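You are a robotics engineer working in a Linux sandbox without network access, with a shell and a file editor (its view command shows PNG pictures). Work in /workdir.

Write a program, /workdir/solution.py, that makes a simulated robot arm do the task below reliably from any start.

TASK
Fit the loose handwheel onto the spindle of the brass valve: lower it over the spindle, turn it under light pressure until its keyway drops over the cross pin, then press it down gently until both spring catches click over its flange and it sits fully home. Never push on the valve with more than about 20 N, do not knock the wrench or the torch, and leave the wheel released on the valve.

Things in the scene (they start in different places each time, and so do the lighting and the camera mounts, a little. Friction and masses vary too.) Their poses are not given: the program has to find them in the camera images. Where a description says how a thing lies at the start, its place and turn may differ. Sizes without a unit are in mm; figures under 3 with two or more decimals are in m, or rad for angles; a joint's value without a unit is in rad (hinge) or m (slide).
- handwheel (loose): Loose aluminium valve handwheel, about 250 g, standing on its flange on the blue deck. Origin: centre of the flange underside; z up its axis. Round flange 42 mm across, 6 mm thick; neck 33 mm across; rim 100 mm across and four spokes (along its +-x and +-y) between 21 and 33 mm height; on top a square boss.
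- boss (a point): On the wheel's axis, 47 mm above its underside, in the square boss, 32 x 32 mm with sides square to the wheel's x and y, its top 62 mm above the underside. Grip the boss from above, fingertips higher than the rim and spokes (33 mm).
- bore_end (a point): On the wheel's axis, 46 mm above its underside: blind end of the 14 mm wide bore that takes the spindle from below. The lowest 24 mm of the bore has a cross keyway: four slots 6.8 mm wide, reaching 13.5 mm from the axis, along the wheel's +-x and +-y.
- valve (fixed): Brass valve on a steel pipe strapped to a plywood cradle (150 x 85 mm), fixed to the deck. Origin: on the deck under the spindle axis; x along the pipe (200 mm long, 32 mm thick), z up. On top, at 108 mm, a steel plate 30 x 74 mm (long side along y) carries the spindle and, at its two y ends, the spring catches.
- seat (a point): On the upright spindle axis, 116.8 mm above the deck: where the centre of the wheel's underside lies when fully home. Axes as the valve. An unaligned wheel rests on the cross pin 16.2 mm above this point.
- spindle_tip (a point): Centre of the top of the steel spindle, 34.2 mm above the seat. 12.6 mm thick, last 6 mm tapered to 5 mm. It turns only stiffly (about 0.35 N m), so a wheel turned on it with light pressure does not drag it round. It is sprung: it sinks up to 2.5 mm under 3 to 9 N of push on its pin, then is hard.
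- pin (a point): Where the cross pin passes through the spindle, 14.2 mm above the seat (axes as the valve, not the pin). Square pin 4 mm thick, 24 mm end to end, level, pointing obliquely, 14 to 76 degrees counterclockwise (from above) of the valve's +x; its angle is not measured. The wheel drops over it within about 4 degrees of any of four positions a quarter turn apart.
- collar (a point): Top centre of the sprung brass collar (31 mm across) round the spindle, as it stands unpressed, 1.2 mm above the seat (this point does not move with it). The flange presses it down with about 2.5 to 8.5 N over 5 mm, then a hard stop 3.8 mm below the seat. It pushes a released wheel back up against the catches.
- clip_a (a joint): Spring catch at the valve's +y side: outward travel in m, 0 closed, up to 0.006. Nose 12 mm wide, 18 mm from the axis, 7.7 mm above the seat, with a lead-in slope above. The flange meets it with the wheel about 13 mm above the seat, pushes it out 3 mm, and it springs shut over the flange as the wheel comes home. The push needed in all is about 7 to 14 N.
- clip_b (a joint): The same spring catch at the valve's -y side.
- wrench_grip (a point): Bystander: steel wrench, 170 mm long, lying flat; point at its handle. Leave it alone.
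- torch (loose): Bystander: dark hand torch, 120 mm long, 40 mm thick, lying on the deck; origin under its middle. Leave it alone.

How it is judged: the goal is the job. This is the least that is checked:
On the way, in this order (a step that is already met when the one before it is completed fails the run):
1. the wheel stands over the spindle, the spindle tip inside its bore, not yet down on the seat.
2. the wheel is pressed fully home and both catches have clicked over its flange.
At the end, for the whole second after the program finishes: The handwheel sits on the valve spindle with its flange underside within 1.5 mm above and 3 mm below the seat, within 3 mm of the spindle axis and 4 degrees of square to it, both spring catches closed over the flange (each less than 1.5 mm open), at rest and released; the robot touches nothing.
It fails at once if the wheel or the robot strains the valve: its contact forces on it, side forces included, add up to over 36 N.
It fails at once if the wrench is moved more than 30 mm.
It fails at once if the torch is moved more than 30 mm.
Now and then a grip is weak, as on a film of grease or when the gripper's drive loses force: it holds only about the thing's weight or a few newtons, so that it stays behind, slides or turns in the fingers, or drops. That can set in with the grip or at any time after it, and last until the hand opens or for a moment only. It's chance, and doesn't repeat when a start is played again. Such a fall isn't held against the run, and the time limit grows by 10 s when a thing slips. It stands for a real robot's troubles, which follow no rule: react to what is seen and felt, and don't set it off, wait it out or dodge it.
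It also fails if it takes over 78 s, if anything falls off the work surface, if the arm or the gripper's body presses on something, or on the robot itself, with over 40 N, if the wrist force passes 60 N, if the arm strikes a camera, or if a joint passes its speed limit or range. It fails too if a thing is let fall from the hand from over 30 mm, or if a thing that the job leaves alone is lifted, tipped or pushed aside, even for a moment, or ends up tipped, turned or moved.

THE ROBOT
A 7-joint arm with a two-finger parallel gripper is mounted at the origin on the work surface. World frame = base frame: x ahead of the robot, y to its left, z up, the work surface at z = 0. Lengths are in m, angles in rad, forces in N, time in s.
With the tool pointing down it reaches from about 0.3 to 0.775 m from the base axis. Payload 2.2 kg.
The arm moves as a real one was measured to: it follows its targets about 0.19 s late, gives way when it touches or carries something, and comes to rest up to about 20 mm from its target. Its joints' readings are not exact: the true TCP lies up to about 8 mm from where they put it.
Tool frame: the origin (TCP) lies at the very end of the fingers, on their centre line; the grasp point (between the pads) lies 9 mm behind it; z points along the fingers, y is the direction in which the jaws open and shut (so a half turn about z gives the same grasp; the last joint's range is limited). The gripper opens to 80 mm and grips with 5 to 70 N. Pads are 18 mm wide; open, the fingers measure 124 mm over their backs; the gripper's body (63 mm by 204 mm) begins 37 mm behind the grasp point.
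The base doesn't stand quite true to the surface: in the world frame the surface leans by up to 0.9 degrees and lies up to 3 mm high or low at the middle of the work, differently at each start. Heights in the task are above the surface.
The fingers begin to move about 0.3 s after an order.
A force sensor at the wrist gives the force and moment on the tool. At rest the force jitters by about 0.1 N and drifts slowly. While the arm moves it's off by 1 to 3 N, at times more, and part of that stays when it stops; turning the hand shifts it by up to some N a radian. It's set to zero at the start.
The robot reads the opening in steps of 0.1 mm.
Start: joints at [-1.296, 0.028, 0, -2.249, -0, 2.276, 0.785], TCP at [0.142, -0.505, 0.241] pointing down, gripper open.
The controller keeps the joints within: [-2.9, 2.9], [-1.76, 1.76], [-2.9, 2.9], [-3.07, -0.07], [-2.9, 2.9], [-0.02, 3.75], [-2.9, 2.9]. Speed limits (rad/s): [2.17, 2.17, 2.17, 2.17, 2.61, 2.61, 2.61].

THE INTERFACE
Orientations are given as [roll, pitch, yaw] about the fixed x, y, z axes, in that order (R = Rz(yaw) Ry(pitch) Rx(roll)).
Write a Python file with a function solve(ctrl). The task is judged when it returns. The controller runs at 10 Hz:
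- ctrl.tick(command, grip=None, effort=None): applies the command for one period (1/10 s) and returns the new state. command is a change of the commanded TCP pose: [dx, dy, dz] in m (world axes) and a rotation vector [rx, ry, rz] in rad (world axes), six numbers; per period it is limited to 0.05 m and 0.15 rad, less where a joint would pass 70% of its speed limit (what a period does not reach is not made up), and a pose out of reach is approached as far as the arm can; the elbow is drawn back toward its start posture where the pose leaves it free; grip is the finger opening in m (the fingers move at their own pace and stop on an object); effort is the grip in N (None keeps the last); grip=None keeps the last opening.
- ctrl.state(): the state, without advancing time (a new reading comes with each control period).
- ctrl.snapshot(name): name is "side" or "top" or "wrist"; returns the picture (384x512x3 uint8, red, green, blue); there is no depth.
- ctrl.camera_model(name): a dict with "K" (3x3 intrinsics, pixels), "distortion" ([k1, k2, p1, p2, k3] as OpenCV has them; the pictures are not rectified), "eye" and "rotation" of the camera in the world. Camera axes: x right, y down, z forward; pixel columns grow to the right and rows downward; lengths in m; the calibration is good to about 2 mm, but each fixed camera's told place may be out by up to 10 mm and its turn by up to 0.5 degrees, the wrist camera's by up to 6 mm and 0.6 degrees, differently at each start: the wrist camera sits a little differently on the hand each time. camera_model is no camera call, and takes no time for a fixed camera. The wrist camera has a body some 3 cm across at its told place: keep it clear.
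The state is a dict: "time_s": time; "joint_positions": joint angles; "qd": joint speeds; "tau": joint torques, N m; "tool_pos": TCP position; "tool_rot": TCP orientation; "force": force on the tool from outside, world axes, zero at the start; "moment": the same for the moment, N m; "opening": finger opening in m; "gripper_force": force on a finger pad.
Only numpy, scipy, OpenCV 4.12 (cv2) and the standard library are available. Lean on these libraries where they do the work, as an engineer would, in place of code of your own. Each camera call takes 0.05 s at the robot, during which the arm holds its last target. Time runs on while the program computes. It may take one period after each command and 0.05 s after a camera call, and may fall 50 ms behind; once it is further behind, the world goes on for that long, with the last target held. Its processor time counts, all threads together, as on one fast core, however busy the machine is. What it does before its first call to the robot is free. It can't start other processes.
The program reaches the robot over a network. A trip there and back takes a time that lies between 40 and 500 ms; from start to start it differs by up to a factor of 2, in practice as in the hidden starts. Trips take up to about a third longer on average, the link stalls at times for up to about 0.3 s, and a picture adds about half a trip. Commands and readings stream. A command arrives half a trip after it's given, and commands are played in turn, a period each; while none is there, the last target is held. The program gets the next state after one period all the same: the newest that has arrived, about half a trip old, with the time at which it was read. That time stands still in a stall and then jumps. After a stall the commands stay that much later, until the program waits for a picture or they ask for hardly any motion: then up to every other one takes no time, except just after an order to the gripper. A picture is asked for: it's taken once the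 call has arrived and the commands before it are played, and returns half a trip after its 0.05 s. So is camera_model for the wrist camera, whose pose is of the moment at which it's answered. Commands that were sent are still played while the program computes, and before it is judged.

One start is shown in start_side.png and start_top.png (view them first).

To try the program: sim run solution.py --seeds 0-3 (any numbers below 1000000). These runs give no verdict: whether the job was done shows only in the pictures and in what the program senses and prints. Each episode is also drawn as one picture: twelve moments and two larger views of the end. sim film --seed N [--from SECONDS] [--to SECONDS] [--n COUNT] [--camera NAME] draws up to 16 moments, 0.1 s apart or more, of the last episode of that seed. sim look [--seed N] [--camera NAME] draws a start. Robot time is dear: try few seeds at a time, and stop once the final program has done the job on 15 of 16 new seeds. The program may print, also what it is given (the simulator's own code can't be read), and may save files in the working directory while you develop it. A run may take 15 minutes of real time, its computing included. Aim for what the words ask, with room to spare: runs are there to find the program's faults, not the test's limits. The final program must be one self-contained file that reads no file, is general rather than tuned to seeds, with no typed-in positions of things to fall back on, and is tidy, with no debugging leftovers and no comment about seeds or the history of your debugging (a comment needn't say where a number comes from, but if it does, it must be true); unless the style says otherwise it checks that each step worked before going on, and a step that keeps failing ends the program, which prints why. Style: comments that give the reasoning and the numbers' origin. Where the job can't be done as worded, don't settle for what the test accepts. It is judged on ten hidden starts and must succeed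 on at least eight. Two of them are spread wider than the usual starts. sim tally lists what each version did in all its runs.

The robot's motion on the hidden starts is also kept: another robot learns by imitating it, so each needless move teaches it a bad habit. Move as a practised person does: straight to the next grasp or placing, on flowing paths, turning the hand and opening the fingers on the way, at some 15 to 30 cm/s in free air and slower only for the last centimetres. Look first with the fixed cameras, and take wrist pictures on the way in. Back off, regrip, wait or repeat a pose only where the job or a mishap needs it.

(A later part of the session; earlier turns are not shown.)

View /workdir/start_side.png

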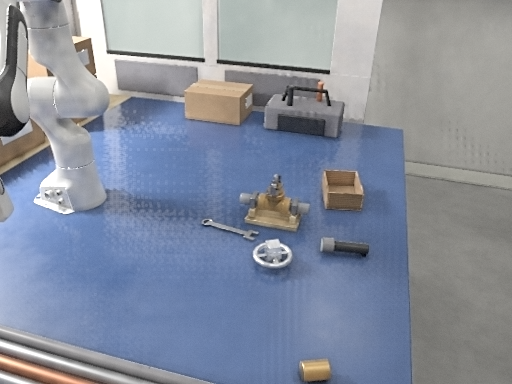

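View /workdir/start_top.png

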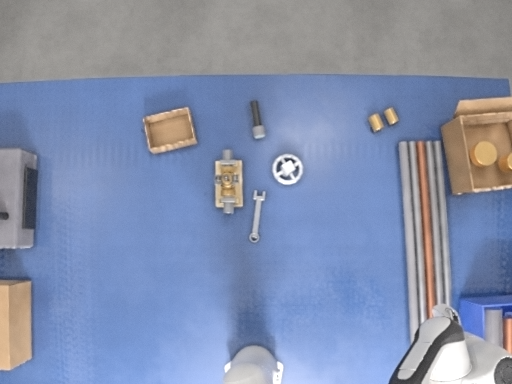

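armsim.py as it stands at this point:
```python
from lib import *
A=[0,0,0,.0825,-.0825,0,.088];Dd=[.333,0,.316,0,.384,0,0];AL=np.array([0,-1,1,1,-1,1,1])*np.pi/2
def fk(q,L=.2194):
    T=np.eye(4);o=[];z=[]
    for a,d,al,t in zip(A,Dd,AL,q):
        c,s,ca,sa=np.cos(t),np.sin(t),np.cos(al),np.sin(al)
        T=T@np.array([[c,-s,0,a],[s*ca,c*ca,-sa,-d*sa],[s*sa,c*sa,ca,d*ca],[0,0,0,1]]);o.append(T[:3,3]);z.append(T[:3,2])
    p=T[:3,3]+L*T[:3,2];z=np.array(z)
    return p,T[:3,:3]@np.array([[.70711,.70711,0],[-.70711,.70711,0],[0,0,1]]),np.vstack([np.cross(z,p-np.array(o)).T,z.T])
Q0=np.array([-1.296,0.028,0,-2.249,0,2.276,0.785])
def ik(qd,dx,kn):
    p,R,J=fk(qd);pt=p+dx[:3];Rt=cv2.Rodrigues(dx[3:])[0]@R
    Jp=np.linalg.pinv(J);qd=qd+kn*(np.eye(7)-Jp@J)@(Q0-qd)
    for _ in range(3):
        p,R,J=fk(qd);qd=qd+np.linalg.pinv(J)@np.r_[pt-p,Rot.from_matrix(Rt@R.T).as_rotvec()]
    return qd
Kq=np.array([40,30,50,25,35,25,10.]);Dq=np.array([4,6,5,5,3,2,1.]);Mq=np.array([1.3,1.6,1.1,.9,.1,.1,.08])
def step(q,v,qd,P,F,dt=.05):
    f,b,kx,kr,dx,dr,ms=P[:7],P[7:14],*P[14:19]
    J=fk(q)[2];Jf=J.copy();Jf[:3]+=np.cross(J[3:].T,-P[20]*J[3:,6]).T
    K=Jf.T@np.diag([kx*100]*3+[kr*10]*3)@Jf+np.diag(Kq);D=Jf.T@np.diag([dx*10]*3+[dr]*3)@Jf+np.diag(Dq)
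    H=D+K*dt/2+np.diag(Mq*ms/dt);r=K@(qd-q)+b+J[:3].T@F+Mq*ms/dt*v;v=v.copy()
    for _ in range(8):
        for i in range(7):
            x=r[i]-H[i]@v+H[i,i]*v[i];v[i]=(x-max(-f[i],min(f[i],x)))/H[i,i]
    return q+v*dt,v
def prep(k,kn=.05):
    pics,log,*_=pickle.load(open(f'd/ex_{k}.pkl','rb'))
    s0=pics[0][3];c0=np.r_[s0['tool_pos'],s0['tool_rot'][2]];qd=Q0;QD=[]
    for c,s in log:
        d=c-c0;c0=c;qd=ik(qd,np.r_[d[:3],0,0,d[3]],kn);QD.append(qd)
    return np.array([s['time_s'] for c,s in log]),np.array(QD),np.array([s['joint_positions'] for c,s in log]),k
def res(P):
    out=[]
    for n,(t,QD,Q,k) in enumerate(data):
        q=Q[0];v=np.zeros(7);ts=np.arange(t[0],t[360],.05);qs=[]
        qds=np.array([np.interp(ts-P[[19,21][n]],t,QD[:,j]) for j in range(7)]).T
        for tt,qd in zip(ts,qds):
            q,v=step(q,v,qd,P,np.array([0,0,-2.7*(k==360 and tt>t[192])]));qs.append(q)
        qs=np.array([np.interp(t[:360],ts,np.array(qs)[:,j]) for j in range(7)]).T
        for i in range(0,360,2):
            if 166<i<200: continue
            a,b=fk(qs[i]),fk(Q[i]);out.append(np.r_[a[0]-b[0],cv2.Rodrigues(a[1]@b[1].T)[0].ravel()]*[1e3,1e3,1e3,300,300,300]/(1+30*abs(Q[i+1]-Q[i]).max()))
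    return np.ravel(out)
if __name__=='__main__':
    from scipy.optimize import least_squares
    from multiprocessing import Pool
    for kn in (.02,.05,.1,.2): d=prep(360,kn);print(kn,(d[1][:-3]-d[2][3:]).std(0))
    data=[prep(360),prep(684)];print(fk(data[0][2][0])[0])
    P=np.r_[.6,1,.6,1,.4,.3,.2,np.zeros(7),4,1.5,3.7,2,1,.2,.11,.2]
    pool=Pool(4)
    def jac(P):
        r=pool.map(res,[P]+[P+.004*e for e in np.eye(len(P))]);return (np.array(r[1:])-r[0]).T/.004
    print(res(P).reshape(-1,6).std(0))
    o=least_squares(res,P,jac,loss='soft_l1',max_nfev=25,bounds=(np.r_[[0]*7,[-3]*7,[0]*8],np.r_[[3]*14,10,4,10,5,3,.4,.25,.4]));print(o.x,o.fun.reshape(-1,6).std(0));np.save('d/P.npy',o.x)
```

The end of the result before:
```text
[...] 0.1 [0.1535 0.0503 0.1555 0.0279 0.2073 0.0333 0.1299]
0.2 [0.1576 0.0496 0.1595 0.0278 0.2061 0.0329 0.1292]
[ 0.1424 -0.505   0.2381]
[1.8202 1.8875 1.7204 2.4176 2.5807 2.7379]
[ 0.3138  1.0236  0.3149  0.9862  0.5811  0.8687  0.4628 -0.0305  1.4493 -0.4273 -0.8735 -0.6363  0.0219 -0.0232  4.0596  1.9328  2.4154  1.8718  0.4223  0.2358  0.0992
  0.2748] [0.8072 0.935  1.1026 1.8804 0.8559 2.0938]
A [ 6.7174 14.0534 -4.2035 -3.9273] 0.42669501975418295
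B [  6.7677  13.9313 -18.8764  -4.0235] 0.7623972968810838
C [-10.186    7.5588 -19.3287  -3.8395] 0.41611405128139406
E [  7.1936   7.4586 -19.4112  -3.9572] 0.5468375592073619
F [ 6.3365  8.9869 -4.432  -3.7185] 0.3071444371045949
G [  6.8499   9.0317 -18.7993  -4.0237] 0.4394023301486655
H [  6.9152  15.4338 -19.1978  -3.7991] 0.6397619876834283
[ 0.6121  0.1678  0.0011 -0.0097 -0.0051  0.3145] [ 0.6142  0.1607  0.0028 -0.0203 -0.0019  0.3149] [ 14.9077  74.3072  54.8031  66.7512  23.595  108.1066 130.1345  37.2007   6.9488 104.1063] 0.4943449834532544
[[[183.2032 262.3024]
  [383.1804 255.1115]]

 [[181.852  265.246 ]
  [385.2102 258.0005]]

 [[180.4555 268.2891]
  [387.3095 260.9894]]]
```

```bash
cd /workdir; cat > p_head.py <<'E'
"""Fit the handwheel onto the valve spindle.

1. The top camera finds wheel and valve to about 2 cm.
2. One wrist picture on the way down gives the wheel's pose and, from the
   fingertips, the true place of the wrist camera. Grip the boss.
3. One wrist picture just short of the valve shows the held wheel, the spindle
   and its pin together, so that camera and joint errors cancel.
4. Lower the wheel onto the pin, turn it under light pressure until it drops,
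   press it home, check the depth and let go.

Units are m, rad, N and s. Poses are 4x4 matrices. Sizes are those of the task
description unless they are marked as measured.
"""
import cv2
import numpy as np
from scipy.optimize import least_squares
from scipy.spatial.transform import Rotation

cv2.setNumThreads(1)  # the time of all threads is charged, so more gain nothing

MM = 1e-3
DEG = np.pi / 180
QUARTER = np.pi / 2
PERIOD = 0.1
UP = np.array([0.0, 0.0, 1.0])

SEAT = 116.8 * MM    # above the deck
TIP = 34.2 * MM      # spindle tip above the seat
ON_PIN = 16.2 * MM   # an unaligned wheel rests this far above the seat


class Mishap(Exception):
    """A step did not work; the message says why."""


# ---------------------------------------------------------------- geometry

def pose(position=(0, 0, 0), rotvec=(0, 0, 0)):
    T = np.eye(4)
    T[:3, :3] = cv2.Rodrigues(np.array(rotvec, float))[0]
    T[:3, 3] = position
    return T


def upright(position=(0, 0, 0), yaw=0.0):
    return pose(position, (0, 0, yaw))


def moved(T, step):
    """T shifted and turned about its own origin by a 6-vector in the outer axes."""
    out = pose(T[:3, 3] + step[:3], step[3:])
    out[:3, :3] = out[:3, :3] @ T[:3, :3]
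    return out


def difference(A, B):
    """The step for which moved(B, step) is A."""
    turn = Rotation.from_matrix(A[:3, :3] @ B[:3, :3].T).as_rotvec()
    return np.r_[A[:3, 3] - B[:3, 3], turn]


def apply(T, points):
    return points @ T[:3, :3].T + T[:3, 3]


def yaw_of(T):
    return np.arctan2(T[1, 0], T[0, 0])


def tilt_of(T):
    return np.arccos(min(1.0, abs(T[2, 2])))


def wrap(angle, period=2 * np.pi):
    return (angle + period / 2) % period - period / 2


inv = np.linalg.inv
POINT_DOWN = pose(rotvec=(np.pi, 0, 0))

E
cat > p_vision.py <<'E'

# ------------------------------------------------------------- edge models
# One row per sample: point (3), direction along the edge (3), radius, weight.
# A radius other than 0 marks a tube's outline, whose place depends on the view.
# The helpers take mm.

def lines(corners, spacing, radius=0.0, weight=1.0):
    corners = np.array(corners, float)
    rows = []
    for a, b in zip(corners, corners[1:]):
        length = np.linalg.norm(b - a)
        count = max(1, round(length / spacing))
        for share in (np.arange(count) + 0.5) / count:
            for side in ((radius, -radius) if radius else (0,)):
                rows.append([*(a + share * (b - a)) * MM, *(b - a) / length, side * MM, weight])
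    return np.array(rows)


def polygon(r, z, sides):
    angles = np.linspace(-np.pi, np.pi, sides + 1)
    return [(r * np.cos(a), r * np.sin(a), z) for a in angles]


def rectangle(x0, x1, y0, y1, z):
    return [(x0, y0, z), (x1, y0, z), (x1, y1, z), (x0, y1, z), (x0, y0, z)]


# The pictures show the rim as 16 straight tubes with corners at the spokes.
RIM = lines(polygon(44, 27, 16), 6, radius=6)
BOSS_TOP = lines(rectangle(-16, 16, -16, 16, 62), 2)
WHEEL = np.vstack([RIM, BOSS_TOP])
# In the hand the wheel's +x faces the camera and the fingers hide the far rim.
HELD_WHEEL = np.vstack([RIM[RIM[:, 0] > -10 * MM], BOSS_TOP]
                       + [lines([(16, y, 47), (16, y, 62)], 3) for y in (-16, 16)])

# Measured in wrist pictures: the heights of cradle and pipe, the straps and the
# catches' back plates. The parts near the spindle weigh most.
VALVE = np.vstack(
    [lines(polygon(15.5, 118, 40), 9),                        # collar
     lines(polygon(2.5, 151, 12), 9),                         # spindle tip
     lines(polygon(6.3, 145, 16), 9, weight=0.6)]             # foot of the taper
    + [part for s in (-1, 1) for part in (
        lines([(15 * s, 8, 108), (15 * s, 37, 108), (8 * s, 37, 108)], 3),      # plate
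        lines([(15 * s, -8, 108), (15 * s, -37, 108), (8 * s, -37, 108)], 3),
        lines([(-7, 37 * s, 130), (7, 37 * s, 130)], 3),                        # catch
        lines(rectangle(55 * s, 67 * s, -23.5, 23.5, 74), 5, weight=0.8),       # strap
        lines([(76 * s, 0, 55.5), (98 * s, 0, 55.5)], 6, 16, weight=0.5),       # pipe
        lines([(75 * s, 42.5, 15), (30 * s, 42.5, 15)], 5, weight=0.7),         # cradle
        lines([(75 * s, -42.5, 15), (30 * s, -42.5, 15)], 5, weight=0.7))])


def finger_edges(opening):
    """Edges of both fingertips in the tool frame (measured in wrist pictures)."""
    paths = [[(8.2, 1, -1.5), (8.2, 14, -1.5), (8.4, 14, -16.1)],    # tip and back
             [(8.0, 9, -1.5), (8.4, 9, -16.1)],                      # pad against finger
             [(8.7, 7.5, -16.5), (-8.6, 7.5, -16.5), (-8.6, 0.5, -16.5)]]  # pad's top
    gap = np.array([0, opening / MM / 2, 0])
    return np.vstack([lines((path + gap) * [1, s, 1], 1.5) for path in paths for s in (-1, 1)])


# ------------------------------------------------------------------ vision

class Picture:
    """A picture with its camera's pose; all poses given and returned are in that frame."""

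    EDGE = 0.03  # least slope of an edge, in log brightness per pixel; above the noise

    def __init__(self, image, model, camera):
        self.image = image.astype(np.float32)
        self.K, self.k1 = model["K"], model["distortion"][0]  # the lenses have only k1
        self.camera = camera
        # Log brightness ignores the lighting; log red over blue parts brass, steel and deck.
        logs = np.log(cv2.GaussianBlur(self.image, (0, 0), 0.7) + 20)
        self.warmth = logs[..., 0] - logs[..., 2]
        self.slopes = cv2.merge([cv2.Sobel(channel, cv2.CV_32F, dx, 1 - dx, scale=1 / 8)
                                 for channel in (logs[..., 1], 2 * self.warmth) for dx in (1, 0)])

    def project(self, points):
        # cv2.projectPoints also builds a Jacobian, too slow for whole maps.
        seen = apply(inv(self.camera), points)
        x, y = seen[..., 0] / seen[..., 2], seen[..., 1] / seen[..., 2]
        scale = 1 + self.k1 * (x * x + y * y)
        return np.stack([x * scale * self.K[0, 0] + self.K[0, 2],
                         y * scale * self.K[1, 1] + self.K[1, 2]], -1)

    @staticmethod
    def sample(image, pixels, border=cv2.BORDER_CONSTANT):
        return cv2.remap(image, pixels.astype(np.float32), None, cv2.INTER_LINEAR,
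                         borderMode=border)

    def plan_view(self, xs, ys, z):
        """The picture as it falls on the level plane at height z."""
        X, Y = np.meshgrid(xs, ys, indexing="ij")
        pixels = self.project(np.dstack([X, Y, np.full_like(X, z)]))
        return self.sample(self.image, pixels, cv2.BORDER_REPLICATE)

    def outline(self, edges, T):
        """The model's edge points at pose T: in space, in pixels, and their image normals."""
        points, along = apply(T, edges[:, :3]), edges[:, 3:6] @ T[:3, :3].T
        across = np.cross(along, points - self.camera[:3, 3])
        points = points + edges[:, 6:7] * across / np.linalg.norm(across, axis=1, keepdims=True)
        pixels = self.project(points)
        normals = (self.project(points + 0.1 * MM * along) - pixels)[:, ::-1] * [1, -1]
        return points, pixels, normals / np.linalg.norm(normals, axis=1, keepdims=True)

    def strength(self, pixels, normals):
        """Edge strength across the given normals; pixels is (points, trials, 2)."""
        g = self.sample(self.slopes, pixels)
        nx, ny = normals[:, :1], normals[:, 1:]
        return np.hypot(g[..., 0] * nx + g[..., 1] * ny, g[..., 2] * nx + g[..., 3] * ny)

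    def search(self, edges, guesses, reach, step):
        """The best of the guessed poses, each tried over a grid of shifts (mm, per axis)."""
        axes = [np.arange(-r, r + 0.1, s) for r, s in zip(reach, step)]
        shifts = np.stack(np.meshgrid(*axes), -1).reshape(-1, 3) * MM
        edges = edges[::1 if len(edges) < 150 else 3]
        found = []
        for T in guesses:
            points, _, normals = self.outline(edges, T)
            strength = self.strength(self.project(points[:, None] + shifts), normals)
            score = np.minimum(strength, 3 * self.EDGE).mean(0)  # capped, or glints would win
            found.append((score.max(), pose(shifts[score.argmax()]) @ T))
        return max(found, key=lambda item: item[0])[1]

    def fit(self, edges, T, turn_spread):
        """Pull the model onto the nearest edges, its turn held loosely by turn_spread.

        Returns the pose and the share of the model's visible points that lie on an edge.
        """
        start, hold = T, 1 / np.array(turn_spread)
        for reach in (5, 3, 2, 1.5):  # pixels
            points, pixels, normals = self.outline(edges, T)
            offsets = np.arange(-1.5 * reach, 1.5 * reach + 0.01, 0.25)
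            profile = self.strength(pixels[:, None] + offsets[:, None] * normals[:, None], normals)
            profile = cv2.GaussianBlur(profile, (7, 1), 1.5)
            peaks = profile * (profile >= cv2.dilate(profile, np.ones((1, 3))))
            peaks[:, [0, -1]] = 0
            best = (peaks * np.exp(-0.5 * (offsets / reach) ** 2)).argmax(1)
            miss, height = offsets[best], peaks[np.arange(len(best)), best]
            weight = edges[:, 7] * np.minimum(height / (2 * self.EDGE), 1)
            local = apply(inv(T), points)
            slope = np.stack([((self.project(apply(moved(T, 1e-5 * e), local)) - pixels)
                               * normals).sum(1) / 1e-5 for e in np.eye(6)], 1)
            # The hold is split over 25 rows so that the robust loss does not discard it.
            A = np.vstack([slope * weight[:, None]] + 25 * [np.eye(6)[3:] * hold[:, None] / 5])
            b = np.r_[miss * weight, np.tile(difference(start, T)[3:] * hold / 5, 25)]
            step = least_squares(lambda x: A @ x - b, np.zeros(6), lambda x: A.copy(),
                                 loss="cauchy", f_scale=reach / 3, ftol=1e-3).x
            T = moved(T, step)
        inside = ((pixels > 2) & (pixels < np.array(self.image.shape[1::-1]) - 3)).all(1)
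        on_edge = (abs(miss - slope @ step) < 1) & (height > self.EDGE)
        return T, on_edge[inside].sum() / max(inside.sum(), len(edges) / 2)

    def spot_wheel(self, xs, ys):
        """Rough pose and match (up to 1) of a wheel standing on the deck, on the given grid."""
        red = self.plan_view(xs, ys, 30 * MM)[..., 0]  # bright on aluminium, dark on the deck
        found = []
        for yaw in np.arange(0, 90, 6) * DEG:
            x, y, half = stencil(63 * MM, xs[1] - xs[0], yaw)
            r = np.hypot(x, y)
            shape = (r < 50) & ((r > 38) | (np.minimum(x, y) < 5) | (np.maximum(x, y) < 16))
            shape = cv2.GaussianBlur(shape.astype(np.float32), (0, 0), 0.8)
            _, score, _, (j, i) = cv2.minMaxLoc(cv2.matchTemplate(red, shape, cv2.TM_CCOEFF_NORMED))
            found.append((upright((xs[i + half], ys[j + half], 0), yaw), score))
        return max(found, key=lambda item: item[1])

    def spot_valve(self, xs, ys):
        """Rough pose and match of the valve: a warm cradle, a pipe out of each end, deck around."""
        view = self.plan_view(xs, ys, 30 * MM)
        red, blue = view[..., 0], view[..., 2]
        # 0 on the deck, about 0.5 on steel, 1 on wood and brass.
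        warm = np.clip(4 * (red - blue) / (red + blue + 10) + 0.6, 0, 1)

        def mean_under(mask):
            return cv2.matchTemplate(warm, (mask / mask.sum()).astype(np.float32), cv2.TM_CCORR)

        found = []
        for yaw in np.arange(-90, 90, 5) * DEG:  # a half turn changes nothing that matters
            x, y, half = stencil(128 * MM, xs[1] - xs[0], yaw)
            cradle, ends = (x < 75) & (y < 42.5), (x >= 75) & (x < 100)
            body = mean_under(cradle) - mean_under((x < 75) & (y < 60) & ~cradle)
            pipe = mean_under(ends & (y < 16)) - mean_under(ends & (y > 20) & (y < 45))
            free = 1 - mean_under((x > 104) & (x < 120) & (y < 16))
            # A product, so that a cardboard box, which has no pipe, scores nothing.
            score = np.maximum(body, 0) * np.sqrt(np.clip(2 * pipe, 0, 1) * np.maximum(free, 0))
            _, score, _, (j, i) = cv2.minMaxLoc(score)
            found.append((upright((xs[i + half], ys[j + half], 0), yaw), score))
        return max(found, key=lambda item: item[1])

    def pin_angle(self, valve):
        """The pin's angle from the valve's +x (a grey bar on the brass collar), or None."""
        angles = np.arange(8, 82.1, 0.5) * DEG

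        def warmth_at(across):
            # Both ends, so that an error in the spindle's place cancels.
            r, t = (g.ravel() * MM for g in np.meshgrid([-11, -10, -9, 9, 10, 11], across))
            c, s = np.cos(angles)[:, None], np.sin(angles)[:, None]
            x, y = r * c - t * s, r * s + t * c
            points = np.dstack([x, y, np.full_like(x, SEAT + 14.2 * MM)])
            return self.sample(self.warmth, self.project(apply(valve, points))).mean(1)

        contrast = warmth_at([-4, -3.2, -2.4, 2.4, 3.2, 4]) - warmth_at(np.linspace(-1.8, 1.8, 7))
        if contrast.max() < 0.15:
            return None
        return angles[contrast > 0.85 * contrast.max()].mean()


def stencil(radius, cell, yaw):
    """|x| and |y| in mm, in axes turned by yaw, over a square of cells; and its half width."""
    half = round(radius / cell)
    X, Y = np.mgrid[-half:half + 1, -half:half + 1] * cell / MM
    c, s = np.cos(yaw), np.sin(yaw)
    return abs(X * c + Y * s), abs(Y * c - X * s), half

E
cat > t.py <<'E'
import pickle,glob,time
exec(open('p_head.py').read()+open('p_vision.py').read())
np.set_printoptions(precision=1,suppress=True,linewidth=170,floatmode='fixed')
def P(p,r): return pose(p,Rotation.from_euler('xyz',r).as_rotvec())
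def sh(T): return np.r_[T[:3,3]*1e3,Rotation.from_matrix(T[:3,:3]).as_euler('xyz',degrees=True)]
L=[pickle.load(open(f,'rb'))['top'] for f in sorted(glob.glob('d/start*'))]
L+=[(cv2.imread(f)[...,::-1].copy(),L[0][1]) for f in ['start_top.png']+[f'pics/look_{i}.png' for i in range(4,10)]]
for im,m in L:
    t=time.process_time();p=Picture(im,m,P(m['eye'],m['rotation']));g=np.arange(.18,.9,.004),np.arange(-.5,.5,.004);v,s=p.spot_valve(*g);t=time.process_time()-t
    cv2.circle(p.image,p.project(v[:3,3]).astype(int),36,(80,110,180),-1)
    print(sh(v),s,p.spot_valve(*g)[1],t)
out=[]
def draw(p,items):
    a=cv2.resize(p.image[...,::-1].astype(np.uint8),None,fx=2,fy=2,interpolation=cv2.INTER_CUBIC)
    for e,T in items:
        for u in p.outline(e,T)[1]: cv2.circle(a,(u*2+1).astype(int),1,(0,0,255),-1)
    out.append(a[:,200:950])
for k in (360,684):
    pics,log,w,v=pickle.load(open(f'd/ex_{k}.pkl','rb'))
    _,_,m,s=pics[2];mount=inv(P(s['tool_pos'],s['tool_rot']))@P(m['eye'],m['rotation']);m0=mount
    for tag,im,m,s in pics[2:]:
        tool=P(s['tool_pos'],s['tool_rot']);t=time.process_time()
        if tag in('start','v0','w0','w1'):
            p=Picture(im,m,m0);e=finger_edges(s['opening']);F,q=p.fit(e,p.search(e,[np.eye(4)],(7,7,7.5),(1,1,1.5)),[.02*DEG]*3);mount=inv(F)@m0;print(tag,'fing',sh(F),q)
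        p=Picture(im,m,tool@mount);it=[]
        if tag[0]=='v' or tag in('h0','h1'):
            V=p.search(VALVE,[upright((v[0],v[1],0),v[2]+a*DEG) for a in(-4,0,4)],(26,26,6),(2,2,6));V,q=p.fit(VALVE,V,np.array([.5,.5,10])*DEG);it.append((VALVE,V))
            print(tag,'valve',sh(V@pose((0,0,.151))),q,(p.pin_angle(V) or 0)/DEG)
        if tag[0]=='w':
            W,q0=p.spot_wheel(w[0]+np.arange(-.12,.12,.003),w[1]+np.arange(-.12,.12,.003));W0=W
            W=p.search(WHEEL,[W@upright(yaw=a*DEG) for a in(-6,0,6)],(6,6,12),(1.5,1.5,3));W,q=p.fit(WHEEL,W,np.array([.5,.5,10])*DEG);it+=[(WHEEL,W),(finger_edges(s['opening']),tool)]
            print(tag,'wheel',sh(W0),q0,sh(W),q,sh(inv(tool)@W))
        if k==360 and tag[0] in'gh':
            G=tool@POINT_DOWN@pose((0,0,-.044))
            W=p.search(HELD_WHEEL,[G],(9,9,9),(1.5,1.5,1.5));W,q=p.fit(HELD_WHEEL,W,np.array([2,2,2])*DEG);it.append((HELD_WHEEL,W))
            print(tag,'held',sh(POINT_DOWN@inv(tool)@W),q)
        print('   t',time.process_time()-t)
        if tag in('w0','h0','h1'): draw(p,it)
cv2.imwrite('d/m.png',np.vstack([np.hstack(out[:3]),np.hstack(out[3:])]))
E
OMP_NUM_THREADS=1 python3 t.py
```

View /workdir/d/m.png

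```text
[600.0 184.0   0.0   0.0   0.0  20.0] 0.606334388256073 0.2325902134180069 0.06739972400000005
[ 456.0 -140.0    0.0    0.0    0.0  -20.0] 0.6673889756202698 0.25682884454727173 0.06270250600000005
[604.0  96.0   0.0   0.0   0.0   0.0] 0.5969589352607727 0.2502632141113281 0.058037377
[ 480.0 -164.0    0.0    0.0    0.0  -20.0] 0.6040120124816895 0.3050840497016907 0.05739403799999998
[520.0  60.0   0.0   0.0   0.0 -10.0] 0.6337403059005737 0.1765427142381668 0.056883357999999995
[500.0 -76.0   0.0   0.0   0.0  -5.0] 0.5987337231636047 0.22330239415168762 0.056358417999999966
[504.0 212.0   0.0   0.0   0.0 -15.0] 0.5443165898323059 0.29611021280288696 0.05820156700000001
[ 528.0 -168.0    0.0    0.0    0.0    5.0] 0.5256062746047974 0.2437625378370285 0.0596589970000001
[436.0 204.0   0.0   0.0   0.0  10.0] 0.5838011503219604 0.2909353971481323 0.057397688
start fing [-2.4  2.3 -3.6  0.0 -0.0 -0.0] 0.8586956521739131
   t 0.046488222000000023
v0 fing [-2.3  2.3 -3.8  0.0  0.0 -0.0] 0.8586956521739131
v0 valve [ 453.3 -148.1  153.5    0.4   -0.5  -19.3] 0.8540540540540541 71.75000000000001
   t 0.06082513600000006
v1 valve [ 451.7 -148.9  151.3    0.4   -0.6  -19.5] 0.6441441441441441 0.0
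   t 0.035529076999999853
v2 valve [ 453.3 -149.6  153.7   -0.0   -0.2  -19.3] 0.6261261261261262 67.75
   t 0.039419304000000155
v3 valve [ 452.3 -148.5  152.0   -0.1   -0.3  -19.0] 0.6171171171171171 68.25
   t 0.03427646699999998
w0 fing [-2.7  2.3 -3.5  0.0  0.0 -0.0] 0.717391304347826
w0 wheel [592.0 261.0   0.0   0.0   0.0  42.0] 0.8066098690032959 [593.7 262.6   6.4  -0.3  -0.3  44.2] 0.85625 [  -4.8   -0.8  189.6 -179.5   -0.4   -2.6]
   t 0.04566414299999999
w1 fing [-2.6  2.4 -3.4  0.0  0.0 -0.0] 0.6521739130434783
w1 wheel [589.0 261.0   0.0   0.0   0.0  42.0] 0.7059014439582825 [592.4 262.6   6.1  -0.3  -0.1  44.2] 0.79375 [ -6.3   0.4 103.9 180.0   0.6  -2.6]
   t 0.04756747199999989
w2 wheel [589.0 261.0   0.0   0.0   0.0  42.0] 0.4934253692626953 [591.9 263.3   6.4  -0.1  -0.3  45.0] 0.5547445255474452 [ -0.2   2.0  43.8 179.9   1.3  -3.4]
   t 0.02449025100000002
g held [  0.3  -0.3 -44.4  -0.3  -2.0   0.9] 0.7102803738317757
   t 0.029556069000000074
g1 held [ -0.1  -0.2 -44.3  -0.2  -1.6   1.0] 0.839622641509434
   t 0.024001160999999938
h0 valve [ 453.7 -148.9  154.3    0.3   -0.5  -19.4] 0.8279569892473119 71.5
h0 held [ -0.1   0.0 -44.2  -0.0  -1.5   0.7] 0.6886792452830188
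   t 0.061061376000000056
h1 valve [ 454.6 -148.1  153.1    0.5   -0.0  -19.5] 0.5818181818181818 74.99999999999999
h1 held [ -0.0  -0.0 -44.2  -0.0  -1.7   0.9] 0.7289719626168224
   t 0.05974728699999998
h2 held [  0.2  -0.2 -44.3  -0.2  -1.9   0.9] 0.7009345794392523
   t 0.024396061000000024
h3 held [ -0.2   0.1 -43.8  -0.1  -1.1   0.6] 0.8584905660377359
   t 0.025779710000000122
start fing [-1.5 -3.9 -3.0  0.0 -0.0 -0.0] 0.7391304347826086
   t 0.023038121999999994
v0 fing [-1.5 -3.9 -2.9  0.0  0.0 -0.0] 0.782608695652174
v0 valve [615.1 167.0 151.6  -0.2  -0.2  18.0] 0.8556149732620321 15.999999999999996
   t 0.057697858000000046
v1 valve [614.5 165.0 149.4   0.1   0.0  17.8] 0.5945945945945946 0.0
   t 0.03743803599999973
v2 valve [616.9 165.4 150.4   0.7   0.1  19.0] 0.4864864864864865 0.0
   t 0.03716795500000014
v3 valve [613.9 166.2 149.5  -0.5   0.2  18.0] 0.6891891891891891 18.0
   t 0.03595376700000008
w0 fing [-1.4 -3.9 -3.0  0.0  0.0 -0.0] 0.7934782608695652
w0 wheel [ 538.0 -198.0    0.0    0.0    0.0   24.0] 0.7356328964233398 [ 539.6 -196.7    1.4   -0.8    0.5   20.9] 0.9 [  2.2  25.3 194.4 179.0   0.9   2.6]
   t 0.04649890199999973
w1 fing [-1.4 -3.9 -2.9  0.0 -0.0 -0.0] 0.8695652173913043
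w1 wheel [ 538.0 -195.0    0.0    0.0    0.0   18.0] 0.746013879776001 [ 539.5 -194.9    1.7   -0.8    0.5   21.1] 0.70625 [ -0.4  25.8 108.8 179.0  -0.1   2.4]
   t 0.043921983000000164
w2 wheel [ 538.0 -195.0    0.0    0.0    0.0   18.0] 0.6856574416160583 [ 538.9 -195.2    2.0    0.3    0.4   12.7] 0.26875 [  -0.7   23.0   63.5 -179.4   -0.4   10.7]
   t 0.02261332100000013
   t 0.002126479000000181
   t 0.001721319999999693
h0 valve [614.9 167.1 152.2  -0.2  -0.3  18.0] 0.8449197860962567 15.999999999999996
   t 0.03197930800000037
h1 valve [615.6 166.6 150.3  -0.4   0.0  18.1] 0.7072072072072072 0.0
   t 0.03264360799999988
   t 0.0020700790000001135
   t 0.0016450990000000942
```

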